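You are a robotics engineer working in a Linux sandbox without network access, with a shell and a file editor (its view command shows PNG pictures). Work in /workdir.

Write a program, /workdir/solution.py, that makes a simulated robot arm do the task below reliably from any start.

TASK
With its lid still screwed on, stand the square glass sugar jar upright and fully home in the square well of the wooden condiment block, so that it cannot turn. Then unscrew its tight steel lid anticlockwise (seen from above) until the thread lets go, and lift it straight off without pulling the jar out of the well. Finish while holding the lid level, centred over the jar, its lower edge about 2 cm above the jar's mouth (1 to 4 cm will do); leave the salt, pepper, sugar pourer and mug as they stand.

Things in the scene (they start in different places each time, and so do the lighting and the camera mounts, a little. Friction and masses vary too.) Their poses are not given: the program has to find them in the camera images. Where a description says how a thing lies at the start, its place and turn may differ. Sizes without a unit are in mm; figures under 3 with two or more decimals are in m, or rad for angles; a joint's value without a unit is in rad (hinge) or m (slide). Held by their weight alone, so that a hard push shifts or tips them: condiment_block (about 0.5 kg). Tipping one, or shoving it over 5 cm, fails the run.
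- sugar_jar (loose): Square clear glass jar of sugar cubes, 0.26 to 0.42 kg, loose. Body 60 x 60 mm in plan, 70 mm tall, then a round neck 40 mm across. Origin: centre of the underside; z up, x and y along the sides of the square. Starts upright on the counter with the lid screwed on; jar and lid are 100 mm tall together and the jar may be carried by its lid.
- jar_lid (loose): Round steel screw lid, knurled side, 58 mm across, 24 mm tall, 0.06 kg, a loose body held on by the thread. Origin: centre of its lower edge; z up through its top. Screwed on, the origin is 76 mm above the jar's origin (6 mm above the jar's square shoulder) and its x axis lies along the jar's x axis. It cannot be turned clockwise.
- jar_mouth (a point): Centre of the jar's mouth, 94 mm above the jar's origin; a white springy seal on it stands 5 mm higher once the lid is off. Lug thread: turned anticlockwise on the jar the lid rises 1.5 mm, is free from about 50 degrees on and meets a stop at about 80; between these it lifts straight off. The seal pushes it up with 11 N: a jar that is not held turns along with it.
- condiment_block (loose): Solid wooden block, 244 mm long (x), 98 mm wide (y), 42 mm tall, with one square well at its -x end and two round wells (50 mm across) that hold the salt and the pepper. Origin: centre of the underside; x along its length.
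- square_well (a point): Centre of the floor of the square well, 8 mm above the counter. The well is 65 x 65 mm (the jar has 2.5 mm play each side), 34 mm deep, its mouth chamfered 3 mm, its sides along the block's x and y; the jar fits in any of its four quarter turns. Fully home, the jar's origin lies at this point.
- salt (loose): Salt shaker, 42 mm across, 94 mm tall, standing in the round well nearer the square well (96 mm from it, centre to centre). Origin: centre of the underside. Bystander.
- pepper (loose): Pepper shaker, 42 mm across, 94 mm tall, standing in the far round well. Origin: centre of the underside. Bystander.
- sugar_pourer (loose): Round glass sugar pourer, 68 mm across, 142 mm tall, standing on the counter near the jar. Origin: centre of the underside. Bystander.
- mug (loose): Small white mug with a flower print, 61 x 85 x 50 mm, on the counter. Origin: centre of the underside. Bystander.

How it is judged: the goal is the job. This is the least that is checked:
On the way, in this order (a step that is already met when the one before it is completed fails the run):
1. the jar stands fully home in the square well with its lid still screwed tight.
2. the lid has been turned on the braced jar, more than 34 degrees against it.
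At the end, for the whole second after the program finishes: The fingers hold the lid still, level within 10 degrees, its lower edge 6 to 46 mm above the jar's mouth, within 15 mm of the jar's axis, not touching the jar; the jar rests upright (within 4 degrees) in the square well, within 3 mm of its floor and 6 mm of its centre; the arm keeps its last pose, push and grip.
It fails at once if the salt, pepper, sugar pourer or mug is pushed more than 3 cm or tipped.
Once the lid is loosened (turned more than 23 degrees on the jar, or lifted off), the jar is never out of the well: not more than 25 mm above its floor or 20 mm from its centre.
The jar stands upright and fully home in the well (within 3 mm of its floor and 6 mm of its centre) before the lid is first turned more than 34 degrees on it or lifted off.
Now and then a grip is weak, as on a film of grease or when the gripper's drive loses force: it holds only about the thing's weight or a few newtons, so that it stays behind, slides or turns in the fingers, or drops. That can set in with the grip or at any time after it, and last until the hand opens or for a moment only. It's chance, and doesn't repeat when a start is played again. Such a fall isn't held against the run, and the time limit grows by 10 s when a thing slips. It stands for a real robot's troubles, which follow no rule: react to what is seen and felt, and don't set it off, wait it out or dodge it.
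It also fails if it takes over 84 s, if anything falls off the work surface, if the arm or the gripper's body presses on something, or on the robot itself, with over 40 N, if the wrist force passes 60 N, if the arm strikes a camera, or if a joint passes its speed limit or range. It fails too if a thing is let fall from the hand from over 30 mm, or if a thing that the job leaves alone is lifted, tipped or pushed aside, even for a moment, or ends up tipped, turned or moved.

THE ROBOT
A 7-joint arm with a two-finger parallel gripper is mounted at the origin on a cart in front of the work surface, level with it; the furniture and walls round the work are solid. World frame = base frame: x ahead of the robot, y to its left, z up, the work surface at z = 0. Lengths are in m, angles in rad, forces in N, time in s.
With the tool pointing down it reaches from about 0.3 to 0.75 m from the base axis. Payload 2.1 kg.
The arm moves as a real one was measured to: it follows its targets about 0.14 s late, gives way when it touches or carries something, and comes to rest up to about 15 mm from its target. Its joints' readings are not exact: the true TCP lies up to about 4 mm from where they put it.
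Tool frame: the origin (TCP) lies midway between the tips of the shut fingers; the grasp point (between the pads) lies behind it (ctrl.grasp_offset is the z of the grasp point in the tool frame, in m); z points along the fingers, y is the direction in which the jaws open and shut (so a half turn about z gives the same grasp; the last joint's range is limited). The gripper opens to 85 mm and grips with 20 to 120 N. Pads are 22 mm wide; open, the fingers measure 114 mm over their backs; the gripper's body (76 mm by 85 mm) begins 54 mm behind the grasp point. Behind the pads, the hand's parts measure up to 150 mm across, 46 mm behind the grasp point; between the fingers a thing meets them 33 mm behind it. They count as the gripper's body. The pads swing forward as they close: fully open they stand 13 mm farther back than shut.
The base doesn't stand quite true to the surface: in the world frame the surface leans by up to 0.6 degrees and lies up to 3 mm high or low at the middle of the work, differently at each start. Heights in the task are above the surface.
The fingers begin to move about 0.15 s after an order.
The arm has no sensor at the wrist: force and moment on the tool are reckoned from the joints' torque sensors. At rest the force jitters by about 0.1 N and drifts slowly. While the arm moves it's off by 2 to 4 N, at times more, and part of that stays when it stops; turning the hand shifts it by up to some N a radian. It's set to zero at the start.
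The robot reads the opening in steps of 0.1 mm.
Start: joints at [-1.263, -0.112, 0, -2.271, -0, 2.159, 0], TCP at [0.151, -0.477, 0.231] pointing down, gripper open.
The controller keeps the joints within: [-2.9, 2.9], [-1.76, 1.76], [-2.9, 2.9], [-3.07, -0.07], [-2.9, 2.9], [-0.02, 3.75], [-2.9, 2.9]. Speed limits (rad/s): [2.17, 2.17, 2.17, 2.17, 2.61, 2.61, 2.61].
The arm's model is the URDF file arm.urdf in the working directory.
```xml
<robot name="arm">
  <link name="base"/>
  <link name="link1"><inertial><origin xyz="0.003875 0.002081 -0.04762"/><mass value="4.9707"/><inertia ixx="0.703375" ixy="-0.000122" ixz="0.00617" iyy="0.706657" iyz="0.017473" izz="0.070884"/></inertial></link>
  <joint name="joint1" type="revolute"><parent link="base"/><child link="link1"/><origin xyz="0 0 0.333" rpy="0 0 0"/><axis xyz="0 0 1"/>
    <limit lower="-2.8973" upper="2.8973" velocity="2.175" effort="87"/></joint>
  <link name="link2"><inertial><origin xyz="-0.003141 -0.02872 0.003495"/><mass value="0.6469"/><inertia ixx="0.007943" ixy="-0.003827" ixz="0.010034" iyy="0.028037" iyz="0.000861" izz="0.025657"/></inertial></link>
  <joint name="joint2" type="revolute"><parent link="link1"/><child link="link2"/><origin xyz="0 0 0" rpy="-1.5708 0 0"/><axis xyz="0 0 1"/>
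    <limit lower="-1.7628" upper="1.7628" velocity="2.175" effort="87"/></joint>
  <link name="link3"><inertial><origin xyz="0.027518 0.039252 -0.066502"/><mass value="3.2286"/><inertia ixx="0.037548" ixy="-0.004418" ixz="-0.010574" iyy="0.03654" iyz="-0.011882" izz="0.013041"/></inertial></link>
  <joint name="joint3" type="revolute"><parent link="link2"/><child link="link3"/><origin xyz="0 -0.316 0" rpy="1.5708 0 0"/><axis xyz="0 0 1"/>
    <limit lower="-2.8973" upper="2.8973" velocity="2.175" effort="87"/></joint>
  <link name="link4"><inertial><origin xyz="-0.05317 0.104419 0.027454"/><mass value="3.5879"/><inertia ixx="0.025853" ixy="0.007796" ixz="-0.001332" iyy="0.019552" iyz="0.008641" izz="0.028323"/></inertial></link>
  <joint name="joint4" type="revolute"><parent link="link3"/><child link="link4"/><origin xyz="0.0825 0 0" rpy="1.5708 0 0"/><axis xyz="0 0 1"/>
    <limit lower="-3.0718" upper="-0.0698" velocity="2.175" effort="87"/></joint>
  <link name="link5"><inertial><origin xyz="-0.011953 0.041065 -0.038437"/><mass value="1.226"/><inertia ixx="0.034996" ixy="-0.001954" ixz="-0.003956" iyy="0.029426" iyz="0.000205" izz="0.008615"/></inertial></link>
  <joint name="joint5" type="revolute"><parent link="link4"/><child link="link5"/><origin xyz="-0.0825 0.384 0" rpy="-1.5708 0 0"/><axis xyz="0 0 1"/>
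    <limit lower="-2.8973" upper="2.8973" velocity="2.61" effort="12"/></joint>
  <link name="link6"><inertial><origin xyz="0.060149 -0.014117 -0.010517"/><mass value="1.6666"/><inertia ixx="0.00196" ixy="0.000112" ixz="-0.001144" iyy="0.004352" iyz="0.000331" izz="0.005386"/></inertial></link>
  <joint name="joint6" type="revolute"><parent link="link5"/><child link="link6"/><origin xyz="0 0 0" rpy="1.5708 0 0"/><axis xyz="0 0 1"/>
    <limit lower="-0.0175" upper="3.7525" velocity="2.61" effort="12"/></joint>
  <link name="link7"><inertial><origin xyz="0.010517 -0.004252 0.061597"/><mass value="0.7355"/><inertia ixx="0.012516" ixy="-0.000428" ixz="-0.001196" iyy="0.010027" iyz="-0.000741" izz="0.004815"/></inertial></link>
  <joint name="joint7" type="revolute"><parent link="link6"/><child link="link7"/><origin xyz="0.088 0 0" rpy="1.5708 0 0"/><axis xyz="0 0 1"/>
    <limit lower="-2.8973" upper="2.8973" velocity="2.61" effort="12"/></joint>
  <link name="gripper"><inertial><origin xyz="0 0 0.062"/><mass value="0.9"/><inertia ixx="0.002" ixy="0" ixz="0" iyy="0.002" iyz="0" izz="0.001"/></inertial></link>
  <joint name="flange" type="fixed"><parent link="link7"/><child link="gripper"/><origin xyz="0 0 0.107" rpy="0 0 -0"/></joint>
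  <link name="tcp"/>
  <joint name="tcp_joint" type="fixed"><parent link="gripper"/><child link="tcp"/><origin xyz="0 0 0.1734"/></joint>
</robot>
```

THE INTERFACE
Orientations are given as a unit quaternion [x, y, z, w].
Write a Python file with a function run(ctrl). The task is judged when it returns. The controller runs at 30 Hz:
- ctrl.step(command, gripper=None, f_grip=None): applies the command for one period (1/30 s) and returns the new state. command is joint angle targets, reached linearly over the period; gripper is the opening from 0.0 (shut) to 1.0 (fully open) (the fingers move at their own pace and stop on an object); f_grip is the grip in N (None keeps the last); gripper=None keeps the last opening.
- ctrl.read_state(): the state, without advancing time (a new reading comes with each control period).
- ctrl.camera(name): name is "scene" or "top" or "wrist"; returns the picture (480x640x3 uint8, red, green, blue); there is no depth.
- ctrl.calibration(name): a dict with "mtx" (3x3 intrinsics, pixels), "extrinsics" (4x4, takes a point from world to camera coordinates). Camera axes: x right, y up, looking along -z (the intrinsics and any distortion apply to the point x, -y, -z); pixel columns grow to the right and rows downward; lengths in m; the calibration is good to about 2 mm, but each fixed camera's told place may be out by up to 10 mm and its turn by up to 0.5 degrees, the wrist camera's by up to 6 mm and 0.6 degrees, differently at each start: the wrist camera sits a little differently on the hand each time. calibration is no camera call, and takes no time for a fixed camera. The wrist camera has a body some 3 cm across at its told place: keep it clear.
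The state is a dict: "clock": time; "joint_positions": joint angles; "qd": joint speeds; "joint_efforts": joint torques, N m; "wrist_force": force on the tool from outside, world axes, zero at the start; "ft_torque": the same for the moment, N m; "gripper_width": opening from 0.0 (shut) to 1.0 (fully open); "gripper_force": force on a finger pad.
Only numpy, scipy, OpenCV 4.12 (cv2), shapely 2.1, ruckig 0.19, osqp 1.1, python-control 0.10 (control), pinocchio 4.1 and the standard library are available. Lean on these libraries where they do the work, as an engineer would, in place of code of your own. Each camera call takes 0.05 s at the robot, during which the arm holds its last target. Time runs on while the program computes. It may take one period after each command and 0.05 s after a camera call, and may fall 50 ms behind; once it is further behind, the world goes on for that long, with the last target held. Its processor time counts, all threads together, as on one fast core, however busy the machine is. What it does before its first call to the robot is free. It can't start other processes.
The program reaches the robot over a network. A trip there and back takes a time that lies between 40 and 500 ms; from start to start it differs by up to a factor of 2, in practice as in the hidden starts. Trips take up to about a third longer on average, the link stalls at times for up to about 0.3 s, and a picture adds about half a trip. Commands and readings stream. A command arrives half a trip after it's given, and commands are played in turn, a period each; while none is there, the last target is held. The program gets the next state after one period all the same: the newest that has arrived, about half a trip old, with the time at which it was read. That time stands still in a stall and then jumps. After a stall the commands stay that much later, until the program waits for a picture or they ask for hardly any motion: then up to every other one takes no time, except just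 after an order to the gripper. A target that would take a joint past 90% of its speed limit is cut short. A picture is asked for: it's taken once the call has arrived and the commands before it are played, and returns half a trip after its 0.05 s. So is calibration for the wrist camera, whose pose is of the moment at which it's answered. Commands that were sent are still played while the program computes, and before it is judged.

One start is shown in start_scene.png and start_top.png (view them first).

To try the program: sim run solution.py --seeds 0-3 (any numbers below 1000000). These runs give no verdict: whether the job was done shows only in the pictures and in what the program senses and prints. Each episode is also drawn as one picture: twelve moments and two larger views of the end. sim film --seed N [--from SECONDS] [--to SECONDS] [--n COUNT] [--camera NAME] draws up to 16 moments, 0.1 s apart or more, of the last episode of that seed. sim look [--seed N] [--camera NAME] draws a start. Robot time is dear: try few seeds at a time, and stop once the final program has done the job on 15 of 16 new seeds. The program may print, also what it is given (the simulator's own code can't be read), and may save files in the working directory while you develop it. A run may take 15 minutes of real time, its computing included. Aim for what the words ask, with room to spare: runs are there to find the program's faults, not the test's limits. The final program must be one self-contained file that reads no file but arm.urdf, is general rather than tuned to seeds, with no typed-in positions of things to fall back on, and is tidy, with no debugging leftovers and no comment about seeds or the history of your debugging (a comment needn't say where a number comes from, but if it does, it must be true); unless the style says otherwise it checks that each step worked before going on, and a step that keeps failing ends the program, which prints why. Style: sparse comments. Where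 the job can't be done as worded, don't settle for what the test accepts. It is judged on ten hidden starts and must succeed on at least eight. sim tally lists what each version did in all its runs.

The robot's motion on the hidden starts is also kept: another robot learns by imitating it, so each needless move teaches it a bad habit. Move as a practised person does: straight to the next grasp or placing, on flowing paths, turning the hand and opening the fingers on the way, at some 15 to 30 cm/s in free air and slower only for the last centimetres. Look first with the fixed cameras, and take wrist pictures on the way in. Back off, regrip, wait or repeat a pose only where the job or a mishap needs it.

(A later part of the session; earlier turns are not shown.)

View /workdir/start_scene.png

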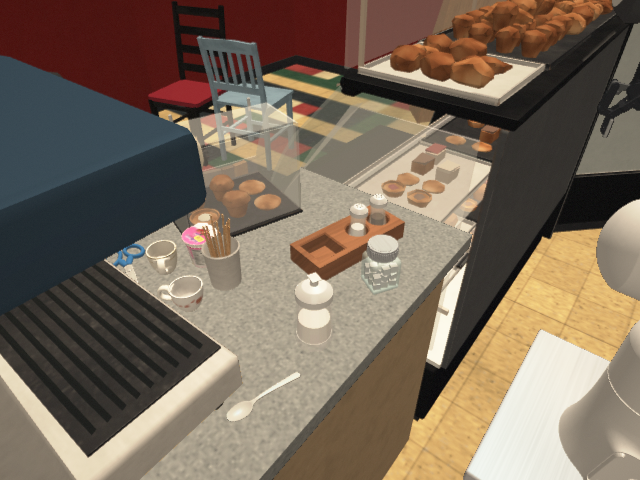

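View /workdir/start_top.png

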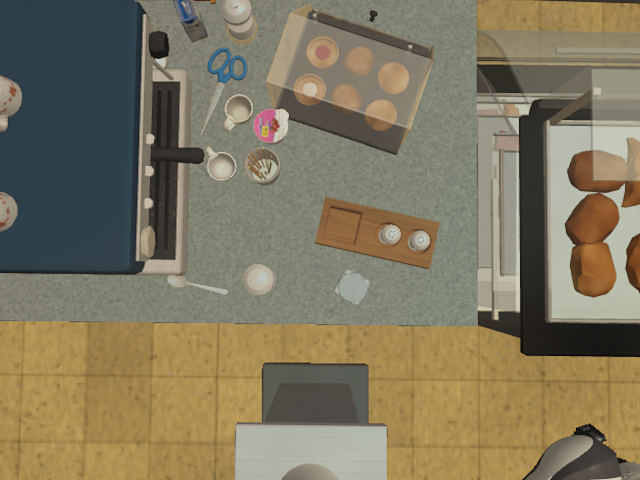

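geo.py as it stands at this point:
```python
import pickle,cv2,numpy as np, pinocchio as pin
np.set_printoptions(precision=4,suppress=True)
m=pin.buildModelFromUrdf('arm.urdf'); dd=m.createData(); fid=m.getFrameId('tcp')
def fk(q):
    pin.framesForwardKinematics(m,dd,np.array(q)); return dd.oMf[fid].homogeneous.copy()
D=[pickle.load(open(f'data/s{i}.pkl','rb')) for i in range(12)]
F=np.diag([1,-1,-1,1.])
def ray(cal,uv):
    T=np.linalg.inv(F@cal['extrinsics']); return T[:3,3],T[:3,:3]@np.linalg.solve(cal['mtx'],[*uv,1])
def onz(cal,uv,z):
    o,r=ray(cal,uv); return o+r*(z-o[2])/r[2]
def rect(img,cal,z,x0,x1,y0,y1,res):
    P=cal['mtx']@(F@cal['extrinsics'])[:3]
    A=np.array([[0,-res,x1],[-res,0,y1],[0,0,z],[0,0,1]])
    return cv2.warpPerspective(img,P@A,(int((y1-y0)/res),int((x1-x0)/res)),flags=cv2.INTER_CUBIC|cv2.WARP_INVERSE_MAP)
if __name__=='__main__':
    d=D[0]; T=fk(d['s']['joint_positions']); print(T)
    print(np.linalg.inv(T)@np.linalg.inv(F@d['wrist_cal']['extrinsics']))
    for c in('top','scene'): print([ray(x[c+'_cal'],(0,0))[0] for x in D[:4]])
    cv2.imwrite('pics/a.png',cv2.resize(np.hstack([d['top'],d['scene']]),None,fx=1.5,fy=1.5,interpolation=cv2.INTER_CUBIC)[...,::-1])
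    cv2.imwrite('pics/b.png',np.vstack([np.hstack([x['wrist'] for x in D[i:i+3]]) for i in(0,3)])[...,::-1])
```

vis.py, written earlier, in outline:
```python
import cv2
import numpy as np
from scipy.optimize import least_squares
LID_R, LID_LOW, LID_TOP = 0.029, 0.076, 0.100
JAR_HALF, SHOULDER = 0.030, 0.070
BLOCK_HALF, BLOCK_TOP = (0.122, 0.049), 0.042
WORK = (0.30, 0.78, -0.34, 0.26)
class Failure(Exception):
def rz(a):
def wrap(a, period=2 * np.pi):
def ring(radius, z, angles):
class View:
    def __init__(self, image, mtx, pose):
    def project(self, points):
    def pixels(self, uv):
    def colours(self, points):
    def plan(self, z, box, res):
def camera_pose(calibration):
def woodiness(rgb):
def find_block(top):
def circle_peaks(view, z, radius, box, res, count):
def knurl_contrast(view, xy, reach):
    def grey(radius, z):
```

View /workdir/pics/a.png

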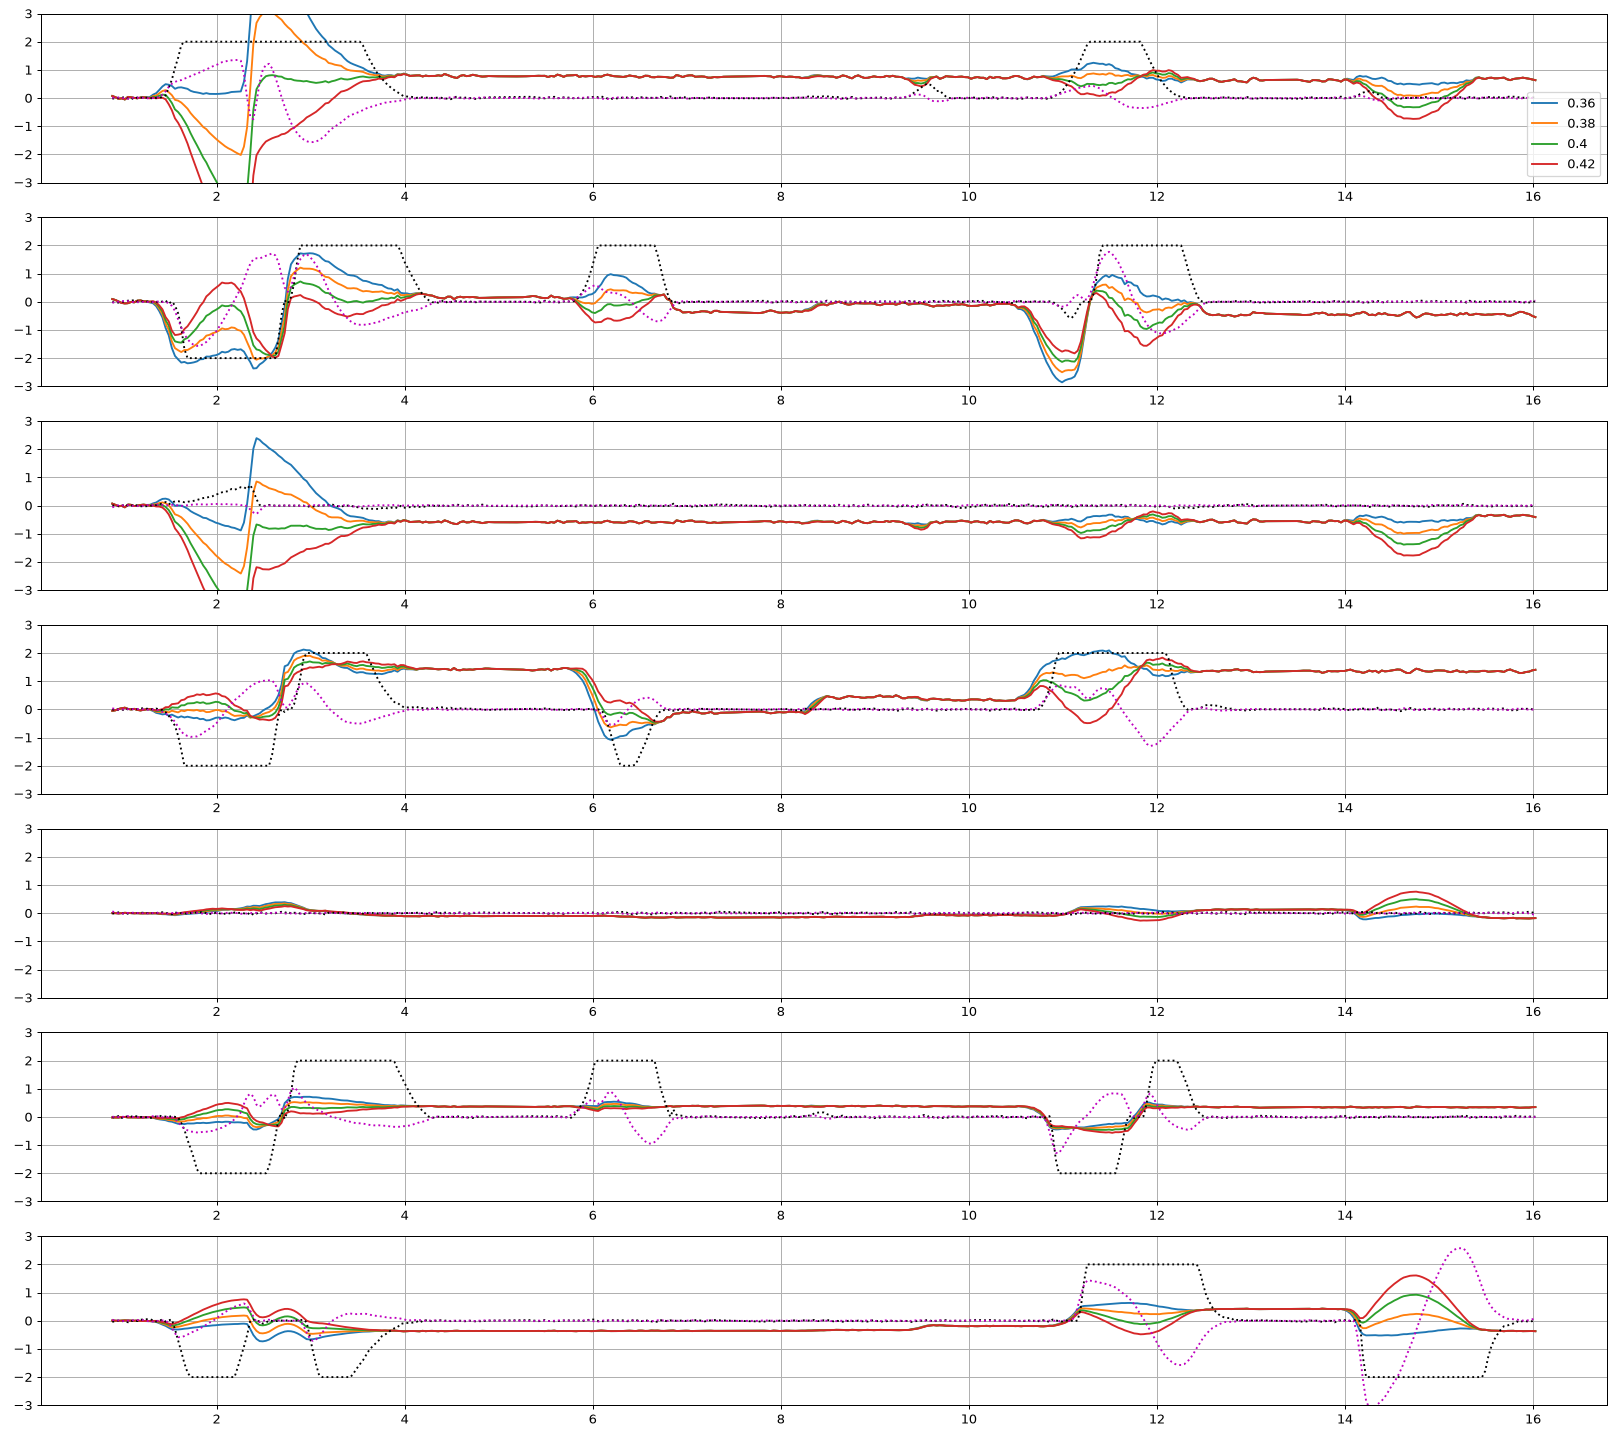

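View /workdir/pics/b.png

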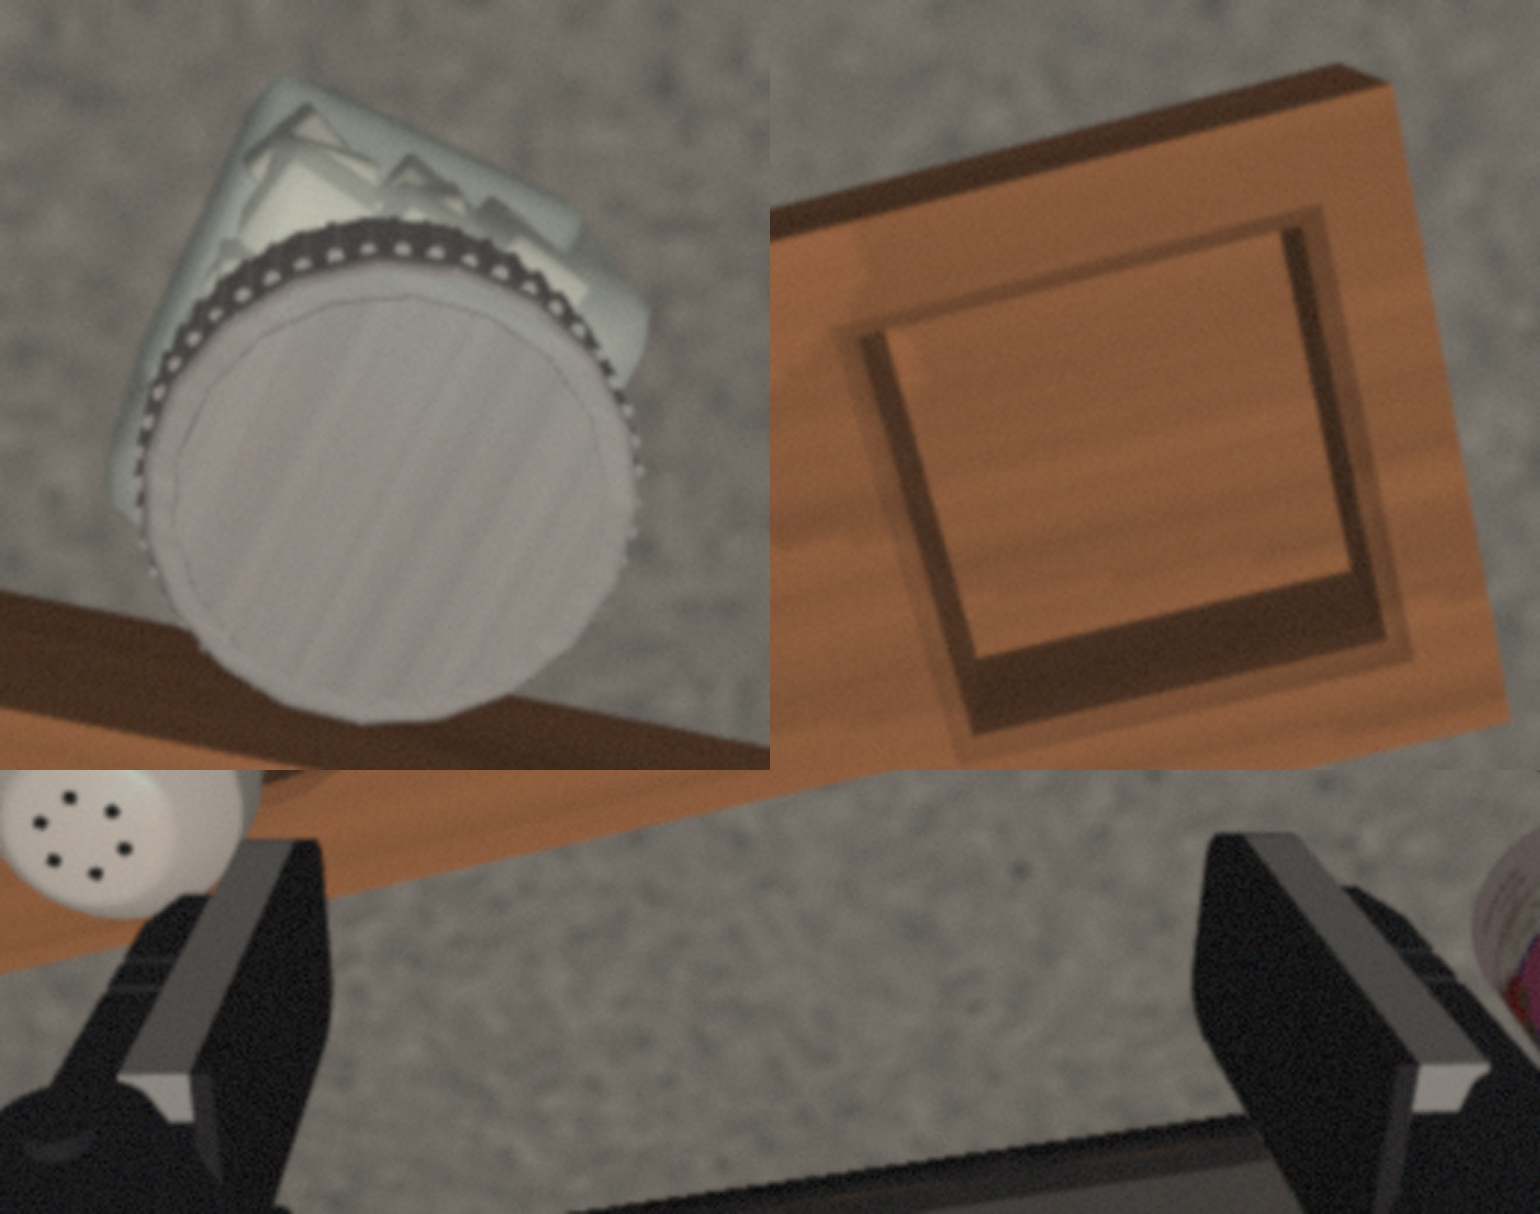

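```bash
cd /workdir; cat > t.py <<'E'
from geo import *; from vis import *
log,pics,b,j=pickle.load(open('data/ex465.pkl','rb'))
d=D[0]; M=np.linalg.inv(fk(d['s']['joint_positions']))@camera_pose(d['wrist_cal']); K=d['wrist_cal']['mtx']
out=[]
for d in D[:8]:
    im=np.clip(255*(d['wrist'][300:480,100:620]/255.)**.6,0,255).astype(np.uint8); im=cv2.resize(im,None,fx=1.8,fy=1.8,interpolation=cv2.INTER_CUBIC)
    v=View(im,K,M)
    for s in(1,-1):
        P=np.array([[-.011,s*.0425,-.0505],[-.011,s*.0425,-.013],[.011,s*.0425,-.013],[.011,s*.0425,-.0505]])
        cv2.polylines(im,[((v.project(P)-[100,300])*1.8).astype(np.int32)],False,(255,0,0))
    out.append(im)
cv2.imwrite('pics/a.png',np.vstack([np.hstack(out[i:i+2]) for i in(0,2,4,6)])[...,::-1])
E
python3 t.py
```

View /workdir/pics/a.png

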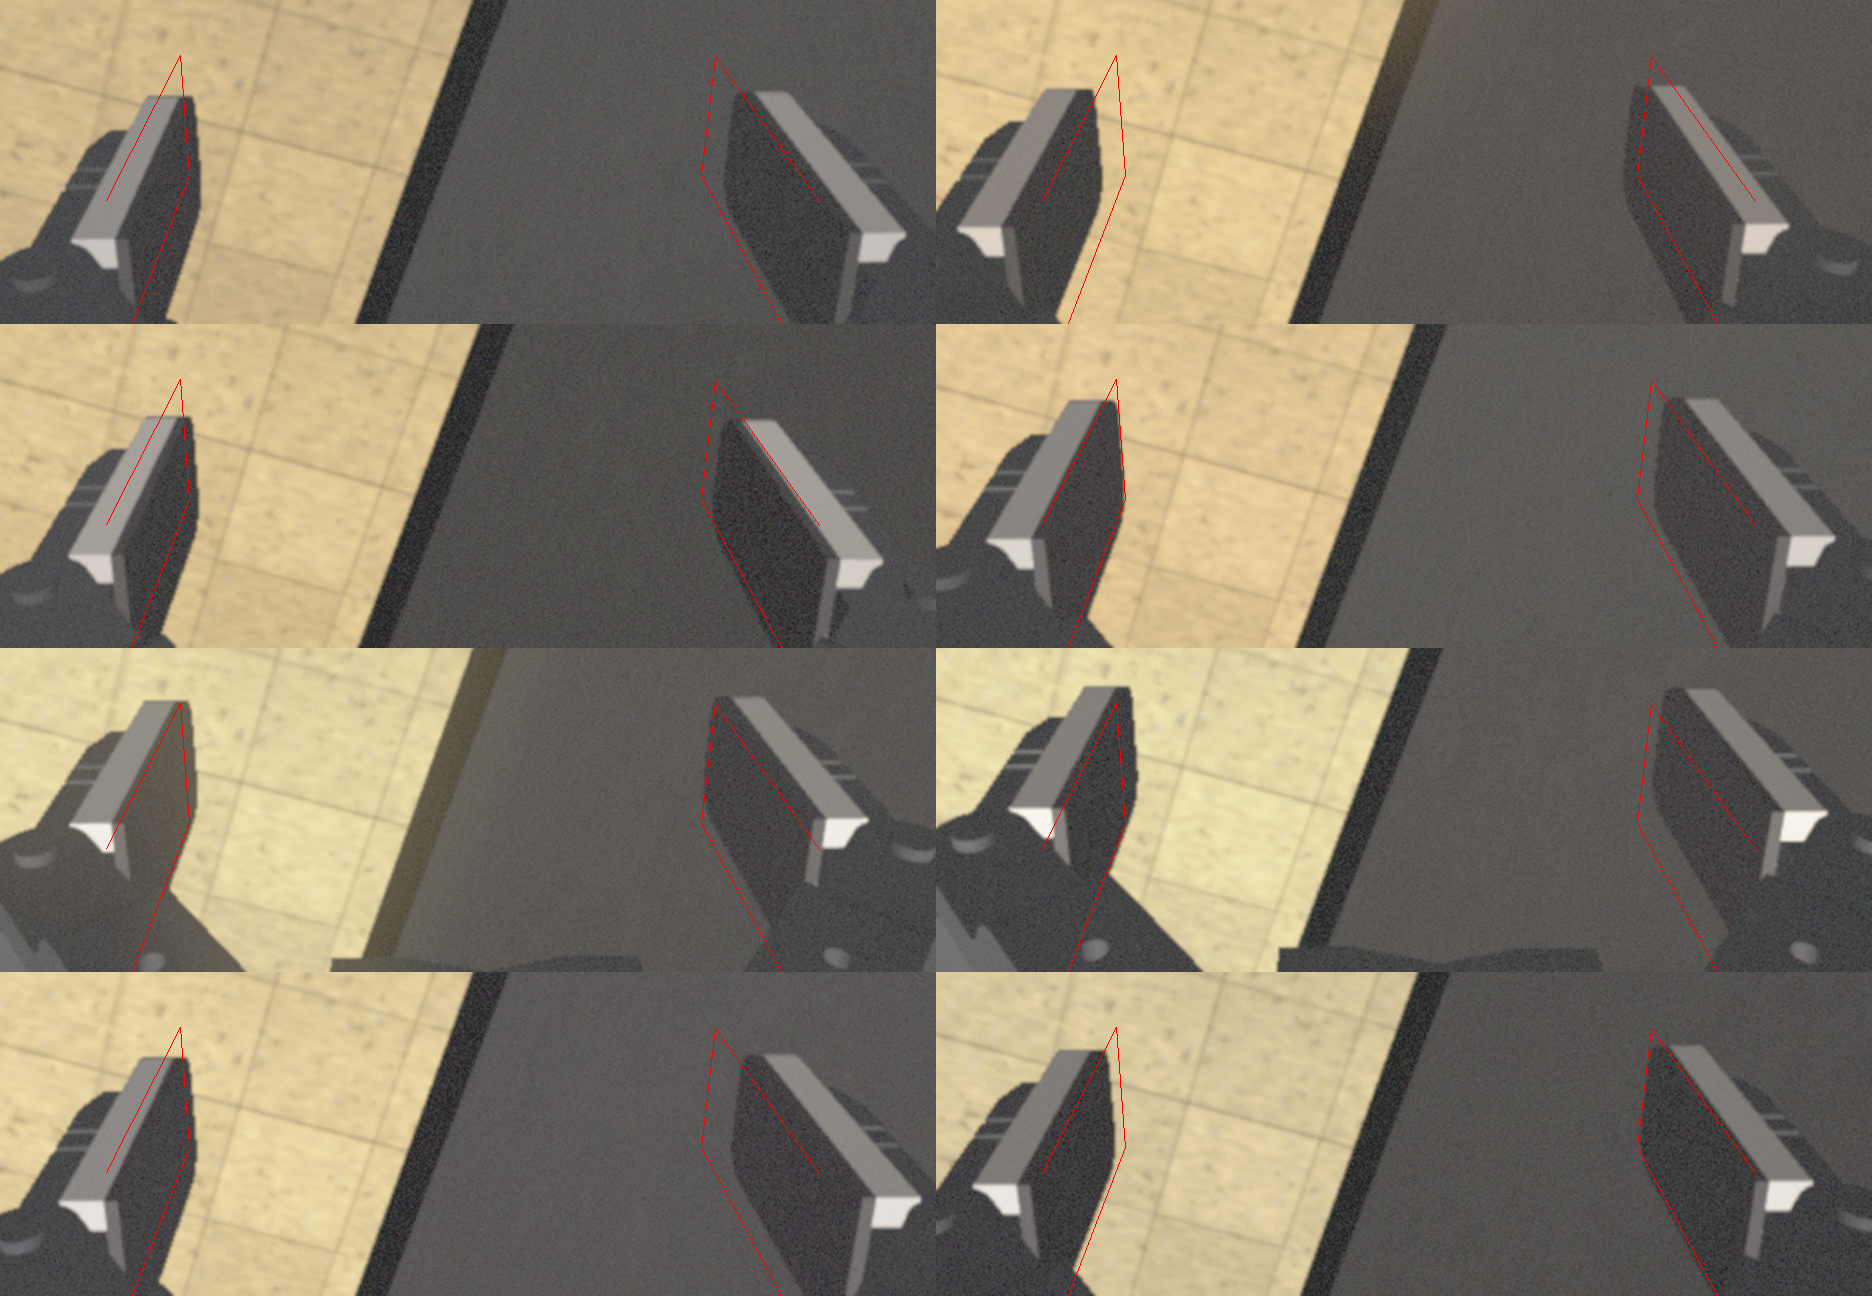

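```bash
cd /workdir; cat >> vis.py <<'E'


def rigid(shift=(0, 0, 0), turn=(0, 0, 0)):
    pose = np.eye(4)
    pose[:3, :3], pose[:3, 3] = cv2.Rodrigues(np.array(turn, float))[0], shift
    return pose


def moved(pose, points):
    return points @ pose[:3, :3].T + pose[:3, 3]


def line(a, b, count, bright):
    """Edge samples: a point, one just further along, and one just to the side that looks brighter."""
    a, b = np.array(a, float), np.array(b, float)
    points = a + np.linspace(0.06, 0.94, count)[:, None] * (b - a)
    return np.stack([points, points + 0.001 * (b - a) / np.linalg.norm(b - a),
                     points + 0.001 * np.array(bright, float)], 1)


def edge_frames(view, samples):
    uv = view.project(samples)
    along = uv[:, 1] - uv[:, 0]
    along /= np.linalg.norm(along, axis=1, keepdims=True)
    normal = along[:, ::-1] * (1, -1)
    normal *= np.sign(((uv[:, 2] - uv[:, 0]) * normal).sum(1))[:, None]
    return uv[:, 0], along, normal


def find_edges(view, samples, rise, reach):
    """The strongest edge near each sample; rise(dark, bright) rates the step between two colours."""
    uv, along, normal = edge_frames(view, samples)
    offsets = np.arange(-reach - 1.5, reach + 1.6, 0.5)
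    grid = (uv[:, None, None] + np.arange(-2, 3)[:, None, None] * along[:, None, None]
            + offsets[:, None] * normal[:, None, None])
    profile = view.pixels(grid).mean(1)
    step, offsets = rise(profile[:, :-4], profile[:, 4:]), offsets[2:-2]
    peak = (step[:, 1:-1] >= step[:, :-2]) & (step[:, 1:-1] > step[:, 2:])
    best = np.argmax(peak * step[:, 1:-1] * np.exp(-0.5 * (offsets[1:-1] / reach) ** 2), 1)
    rows = np.arange(len(uv))
    a, b, c = step[rows, best], step[rows, best + 1], step[rows, best + 2]
    offset = offsets[best + 1] + 0.25 * np.clip((c - a) / (2 * b - a - c + 1e-9), -1, 1)
    seen = peak[rows, best] & (b > 1) & np.all((uv > 4) & (uv < (635, 475)), 1)
    return uv + offset[:, None] * normal, normal, seen


def fit_edges(view, samples, rise, place, prior, sigma, reaches, start=None):
    """Parameters for which place(parameters) lays the samples on the picture's edges, and which ones fit."""
    prior, sigma = np.array(prior, float), np.array(sigma, float)
    x = np.zeros(len(prior)) if start is None else (start - prior) / sigma
    for reach in reaches:
        uv, normal, seen = find_edges(view, moved(place(prior + x * sigma), samples), rise, reach)

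        def gaps(x):
            return ((view.project(moved(place(prior + x * sigma), samples[:, 0])) - uv) * normal).sum(1)

        def residuals(x):
            scale = max(0.5, 0.2 * reach)
            return np.r_[np.arctan(gaps(x)[seen] / scale), x]

        x = least_squares(residuals, x, method="lm", xtol=1e-3, ftol=1e-3).x
    return prior + x * sigma, seen & (np.abs(gaps(x)) < 1.0)


def best_shift(view, samples, rise, shifts):
    """Of the given shifts, the one that puts the samples on the most edge."""
    _, _, normal = edge_frames(view, samples)
    uv = view.project(samples[:, 0] + shifts[:, None])
    step = rise(view.pixels(uv - 2 * normal), view.pixels(uv + 2 * normal))
    return shifts[np.argmax(np.clip(step, 0, 4).sum(1))]


def grey_rise(dark, bright):
    return np.log((bright.sum(-1) + 30) / (dark.sum(-1) + 30)) / 0.06


def grid(*axes):
    return np.stack(np.meshgrid(*axes), -1).reshape(-1, len(axes))
E
cat > fcal.py <<'E'
from geo import *; from vis import *
log,pics,b,j=pickle.load(open('data/ex465.pkl','rb'))
d=D[0]; M=np.linalg.inv(fk(d['s']['joint_positions']))@camera_pose(d['wrist_cal']); K=d['wrist_cal']['mtx']
def fingers(g,full=True):
    a,yi,yo,zb,zt,yp,af,zp=g; L=[]
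    for s in(1,-1):
        L+=[line((-a,s*yi,zb),(-a,s*yi,zt-.002),14,(0,s,0)),line((-a,s*yo,zb),(-a,s*yo,zb+.014),7,(0,-s,0)),line((-a,s*(yi+.001),zb),(-a,s*(yo-.001),zb),7,(0,0,-1)),
            line((-a,s*(yi+.001),zt),(-a,s*(yo-.001),zt),4,(0,0,1))]
        if full: L+=[line((-.007,s*yp,zp),(.007,s*yp,zp),8,(0,-s,0)),line((af,s*yp,zt-.006),(af,s*yp,zt-.026),8,(0,-s,0))]
    return np.vstack(L)
g0=np.array([.011,.0435,.0495,-.0505,-.014,.0425,.011,-.014])
if __name__=='__main__':
  ims=[x['wrist'] for x in D]+[p[0] for p in pics[:3]]
  V=[View(i,K,M) for i in ims]; g=g0.copy()
  place=lambda x:M@np.linalg.inv(rigid(x[:3])@M@rigid(turn=x[3:]))
  sig=np.array([.004]*3+[.005]*3)
  for it in range(3):
    X=[];O=[]
    for v in V:
        S=fingers(g); r=np.arange(-.008,.0081,.001)
        sh=best_shift(v,S,grey_rise,grid(r,r,r[::2]))
        x,ok=fit_edges(v,S,grey_rise,place,np.zeros(6),sig,(6,3,2),np.r_[-sh,0,0,0]); X.append(x)
        O.append(find_edges(v,moved(place(x),S),grey_rise,4 if it<2 else 2))
        if it==2: print((x*1000).round(1),ok.mean().round(2))
    def res(p):
        S=fingers(g0+p[:8]*1e-3)[:,0]; R=[p[:8]/np.array([.01,3,3,3,3,.01,1,3])]
        for i,(v,(uv,n,seen)) in enumerate(zip(V,O)):
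            x=p[8+6*i:14+6*i]; R+=[np.arctan(((v.project(moved(place(x*sig),S))-uv)*n).sum(1)[seen]/.7),x*(1.3 if i<12 else .1)]
        return np.concatenate(R)
    p=least_squares(res,np.r_[(g-g0)*1e3,(np.array(X)/sig).ravel()]).x; g=g0+p[:8]*1e-3; print(g*1000)
  print(np.mean(X[:12],0)*1000,np.std(X[:12],0)*1000)
  out=[]
  for i in (1,4,5,13):
    im=cv2.resize(np.clip(255*(ims[i][300:480,100:620]/255.)**.6,0,255).astype(np.uint8),None,fx=3,fy=3,interpolation=cv2.INTER_CUBIC)
    for u in V[i].project(moved(place(X[i]),fingers(g)[:,0])): cv2.circle(im,tuple(((u-[100,300]+.5)*3).astype(int)),1,(255,0,0),-1)
    out.append(im)
  cv2.imwrite('pics/a.png',np.vstack(out[1::2])[...,::-1])
E
python3 fcal.py
```

View /workdir/pics/a.png

```text
[ 11.      43.4084  48.591  -51.9136 -15.6678  42.5     11.3839 -14.0914]
[ 11.      43.4127  48.591  -51.906  -15.9624  42.5     11.3794 -14.0873]
[-2.   3.4  2.   2.2  7.1  5.7] 0.91
[-1.2 -2.9  1.2  1.8  3.6  3.4] 0.92
[-3.4  1.4 -0.3  0.8 -1.7 -4.6] 0.92
[1.6 1.4 2.5 2.7 4.6 2.8] 0.91
[ 2.1  0.7 -4.6  2.4  1.2  6.6] 0.9
[ 5.   2.4 -2.5  0.6  1.5 -3.8] 0.9
[1.2 2.7 4.4 3.3 2.9 4.1] 0.91
[ 1.5 -1.2  1.2  6.  -0.2  5. ] 0.92
[-0.3 -1.4  1.5  1.6 -1.  -5.7] 0.92
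[ 0.3  2.8  2.2 -4.7 -1.5  0.3] 0.92
[-2.5 -2.3 -2.5  1.1  6.2  4. ] 0.91
[-3.5  1.4 -1.7  3.2 -6.9 -2.5] 0.91
[-1.9  2.9  1.9  3.1  3.8  6.9] 0.9
[-1.9  3.   1.9  2.8  4.4  6.8] 0.9
[-1.9  2.9  2.   2.8  4.2  6.8] 0.9
[ 11.      43.4059  48.5825 -51.9233 -15.9186  42.5     11.3888 -14.0885]
[-0.1003  0.6982  0.2795  1.749   1.3179  1.2593] [2.4355 2.0393 2.504  2.3984 3.7479 4.1669]
```

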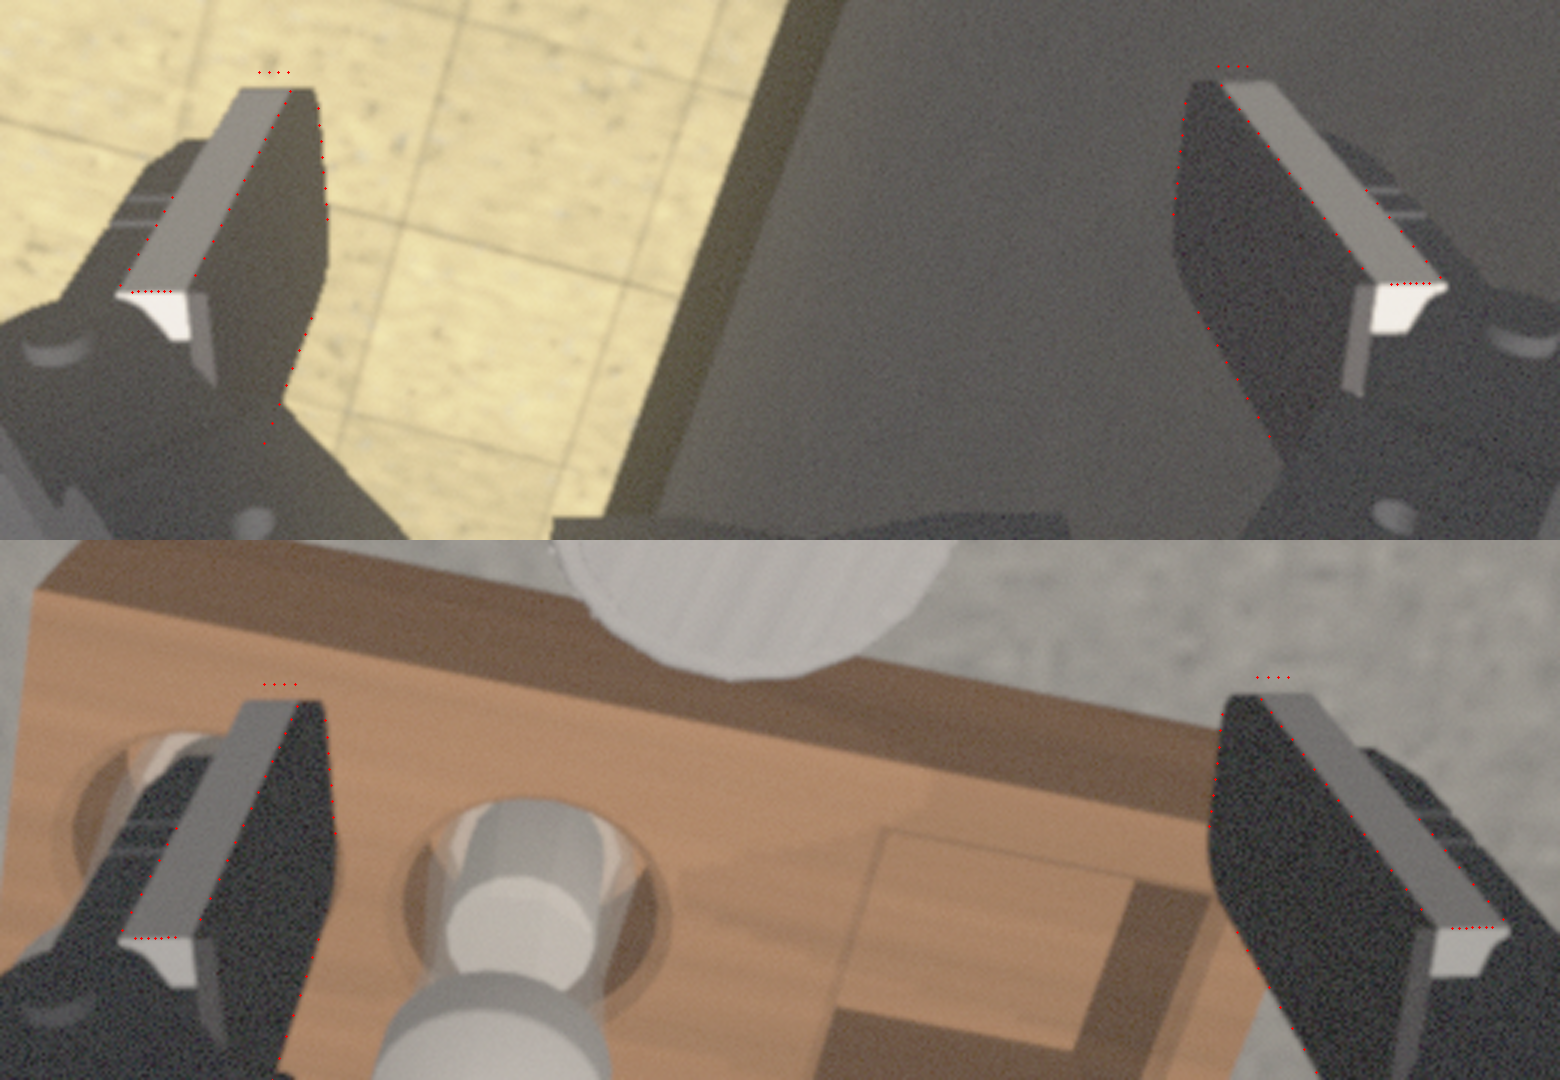

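```bash
cd /workdir; sed -i 's/-.0505,-.014,.0425/-.052,-.0187,.0425/; s/zt-.006),(af,s\*yp,zt-.026/zt),(af,s*yp,zt-.018/' fcal.py; python3 fcal.py | tail -5
cat >> vis.py <<'E'


def finger_edges():
    lines = []
    for s in (1, -1):
        inner, outer, pad = s * 0.0434, s * 0.0486, s * 0.0425
        lines += [line((-0.011, inner, -0.052), (-0.011, inner, -0.021), 14, (0, s, 0)),
                  line((-0.011, outer, -0.052), (-0.011, outer, -0.038), 7, (0, -s, 0)),
                  line((-0.011, s * 0.0444, -0.052), (-0.011, s * 0.0476, -0.052), 7, (0, 0, -1)),
                  line((-0.007, pad, -0.0141), (0.007, pad, -0.0141), 8, (0, -s, 0)),
                  line((0.0114, pad, -0.019), (0.0114, pad, -0.037), 8, (0, -s, 0))]
    return np.vstack(lines)


def fit_mount(image, mtx, told):
    """The wrist camera's pose on the hand, from where it sees the open fingers."""
    view, samples = View(image, mtx, told), finger_edges()
    steps = np.arange(-0.008, 0.0081, 0.001)
    shift = best_shift(view, samples, grey_rise, grid(steps, steps, steps[::2]))

    def mount(x):
        return rigid(x[:3]) @ told @ rigid(turn=x[3:])

    x, fits = fit_edges(view, samples, grey_rise, lambda x: told @ np.linalg.inv(mount(x)), np.zeros(6),
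                        [0.003] * 3 + [0.004] * 3, (6, 3, 2), np.r_[-shift, 0, 0, 0])
    if fits.mean() < 0.6:
        raise Failure("the fingers are not where the wrist camera should see them")
    return mount(x)


def upright(x):
    return rigid(x[:3], (0, 0, x[3]))


def wood_rise(dark, bright):
    def tone(rgb):
        return rgb[..., 0] - rgb[..., 2]
    return (tone(bright) - tone(dark)) / 5 * (woodiness(bright) > 0.15)


def block_edges(eye, well=-0.073):
    """Edges of the block that an eye sees, all in a frame on the counter under the square well."""
    lines = []
    x0, x1, y = -BLOCK_HALF[0] - well, BLOCK_HALF[0] - well, BLOCK_HALF[1]
    outline = np.array([[x0, -y, 0], [x1, -y, 0], [x1, y, 0], [x0, y, 0]])
    square = 0.0325 * np.array([[-1, -1, 0], [1, -1, 0], [1, 1, 0], [-1, 1, 0]])
    up = np.array([0, 0, 1.0])
    for i in range(4):
        inward, count = rz(i * np.pi / 2)[:, 1], 24 if i % 2 else 48
        a, b = outline[i], outline[(i + 1) % 4]
        lines.append(line(a + BLOCK_TOP * up, b + BLOCK_TOP * up, count, inward))
        if (a - eye) @ inward > 0.04:
            lines.append(line(a, b, count // 2, up))
        a, b = square[i], square[(i + 1) % 4]
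        if (eye - a) @ inward > 0.03:
            lines.append(line(a + 0.039 * up, b + 0.039 * up, 10, up))
            lines.append(line(a + 0.008 * up, b + 0.008 * up, 10, inward))
    return np.vstack(lines)


def lid_edges(radius=0.0281):
    angles = np.linspace(0, 2 * np.pi, 96, endpoint=False)
    return np.stack([ring(radius, 0, angles), ring(radius, 0, angles + 0.02), ring(radius - 0.001, 0, angles)], 1)


def streak_angle(view, pose):
    """Direction of the brushing on the lid's top, about the z of pose, and how clearly it stands out."""
    steps = np.linspace(-0.016, 0.016, 48)
    patch = np.c_[grid(steps, steps), np.zeros(48 * 48)]

    def contrast(angle):
        rows = view.colours(moved(pose, patch @ rz(angle).T).reshape(48, 48, 3)).mean((1, 2))
        return np.std(rows[2:] - rows[:-2])

    coarse = np.radians(np.arange(0, 180, 3))
    scores = np.array([contrast(a) for a in coarse])
    fine = coarse[scores.argmax()] + np.radians(np.linspace(-4, 4, 17))
    a, b, _ = np.polyfit(fine, [contrast(a) for a in fine], 2)
    return np.clip(-b / (2 * a), fine[0], fine[-1]), scores.max() / np.median(scores)
E
cat > t.py <<'E'
from geo import *; from vis import *; import time
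log,pics,b,j=pickle.load(open('data/ex465.pkl','rb'))
d=D[0]; M=np.linalg.inv(fk(d['s']['joint_positions']))@camera_pose(d['wrist_cal']); K=d['wrist_cal']['mtx']
t=time.time();M=fit_mount(pics[0][0],K,M);print(time.time()-t)
out=[]
for k,(im,a,s) in enumerate(pics):
    v=View(im,K,fk(s['joint_positions'])@M); im=cv2.resize(im,None,fx=1.5,fy=1.5)
    def draw(S,ok):
        for u,o in zip(v.project(S[:,0]),ok): cv2.circle(im,tuple(((u+.5)*1.5).astype(int)),1,(0,255,0) if o else (255,0,0),-1)
    for well in (-.072,-.073,-.074):
        t=time.time()
        x=np.r_[b[:2]+well*rz(b[2])[:2,0],0,b[2]]
        S=block_edges(moved(np.linalg.inv(upright(x)),v.eye),well); r=np.arange(-.024,.0241,.002)
        x0=x+np.r_[best_shift(v,moved(upright(x),S),wood_rise,grid(r,r,[0])),0]
        x,ok=fit_edges(v,S,wood_rise,upright,x0,[.01,.01,.005,.03],(8,4,2))
        uv,n,seen=find_edges(v,moved(upright(x),S),wood_rise,2); e=((uv-v.project(moved(upright(x),S[:,0])))*n).sum(1)
        print(k,well,x*1000,ok.sum(),e[ok].std(),time.time()-t)
    draw(moved(upright(x),S),ok)
    if k<3:
        t=time.time()
        c,sc=circle_peaks(v,.1,.028,(j[0]-.07,j[0]+.07,j[1]-.07,j[1]+.07),.001,1)[0]
        x,ok=fit_edges(v,lid_edges(),grey_rise,rigid,[*c,.1],[.01,.01,.01],(4,2)); an,q=streak_angle(v,rigid(x))
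        print('  lid',c,sc,x*1000,ok.mean(),np.degrees(an),q,time.time()-t); draw(moved(rigid(x),lid_edges()),ok)
        cv2.polylines(im,[((v.project(moved(upright([*x[:2],x[2]-.1,an]),ring(.0424,0,np.pi/4+np.arange(4)*np.pi/2)))+.5)*1.5).astype(np.int32)],True,(0,0,255))
    out.append(im)
cv2.imwrite('pics/a.png',np.vstack([np.hstack(out[i:i+2]) for i in(0,2)])[...,::-1])
E
python3 t.py
```

View /workdir/pics/a.png

```text
[-2.1  3.   1.8  1.2  4.1  6.4] 1.0
[-2.1  3.   1.8  1.   4.6  6.6] 1.0
[-2.2  3.   1.8  0.6  4.2  6.6] 1.0
[ 11.      43.4285  48.6071 -52.1141 -19.1283  42.4999  11.3507 -14.3331]
[-0.1241  0.7101  0.0486  1.6265  1.3819  1.2099] [2.5412 2.0461 2.5103 2.6572 3.832  4.1315]
0.0389103889465332
0 -0.072 [  593.0856   -28.8675     1.2319 -1813.3145] 166 0.1930750939700832 0.01869034767150879
0 -0.073 [  593.3073   -27.8739     1.2751 -1813.2993] 167 0.20420394150110058 0.015140295028686523
0 -0.074 [  593.5607   -26.9167     1.2472 -1813.3159] 184 0.2044545090141837 0.01424264907836914
  lid [ 0.461 -0.08 ] 0.8672823 [460.434  -79.9512 101.3922] 0.9375 154.0417145034358 8.4941845 0.02158331871032715
1 -0.072 [  592.1812   -28.0086     3.663  -1813.4969] 106 0.3481739344975304 0.01862335205078125
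1 -0.073 [  592.938    -27.5635     2.5213 -1813.4758] 107 0.26758029903870945 0.019444942474365234
1 -0.074 [  593.6611   -27.0766     1.5069 -1813.7134] 113 0.19977488055323236 0.017287015914916992
  lid [ 0.461 -0.08 ] 0.86103404 [460.1036 -80.2283 102.7624] 0.8958333333333334 153.7955073444528 9.893661 0.019278526306152344
2 -0.072 [  592.7628   -29.3184     2.1553 -1812.6971] 129 0.06821031435737593 0.01696491241455078
2 -0.073 [  593.0305   -28.3198     2.0895 -1812.7196] 129 0.07519330330259733 0.017456769943237305
2 -0.074 [  593.2042   -27.4135     2.238  -1812.633 ] 148 0.0951281116374516 0.015809297561645508
  lid [ 0.46  -0.081] 0.3757884 [460.7122 -79.848  102.6278] 0.46875 154.075578472812 9.552116 0.019595861434936523
3 -0.072 [  593.134    -27.9911     2.28   -1812.9185] 124 0.10894820197278224 0.01611495018005371
3 -0.073 [  593.3852   -26.9878     2.2665 -1812.9238] 124 0.11102567128345596 0.016476869583129883
3 -0.074 [  593.6228   -26.03       2.259  -1812.924 ] 145 0.12948285976672988 0.015012741088867188
```

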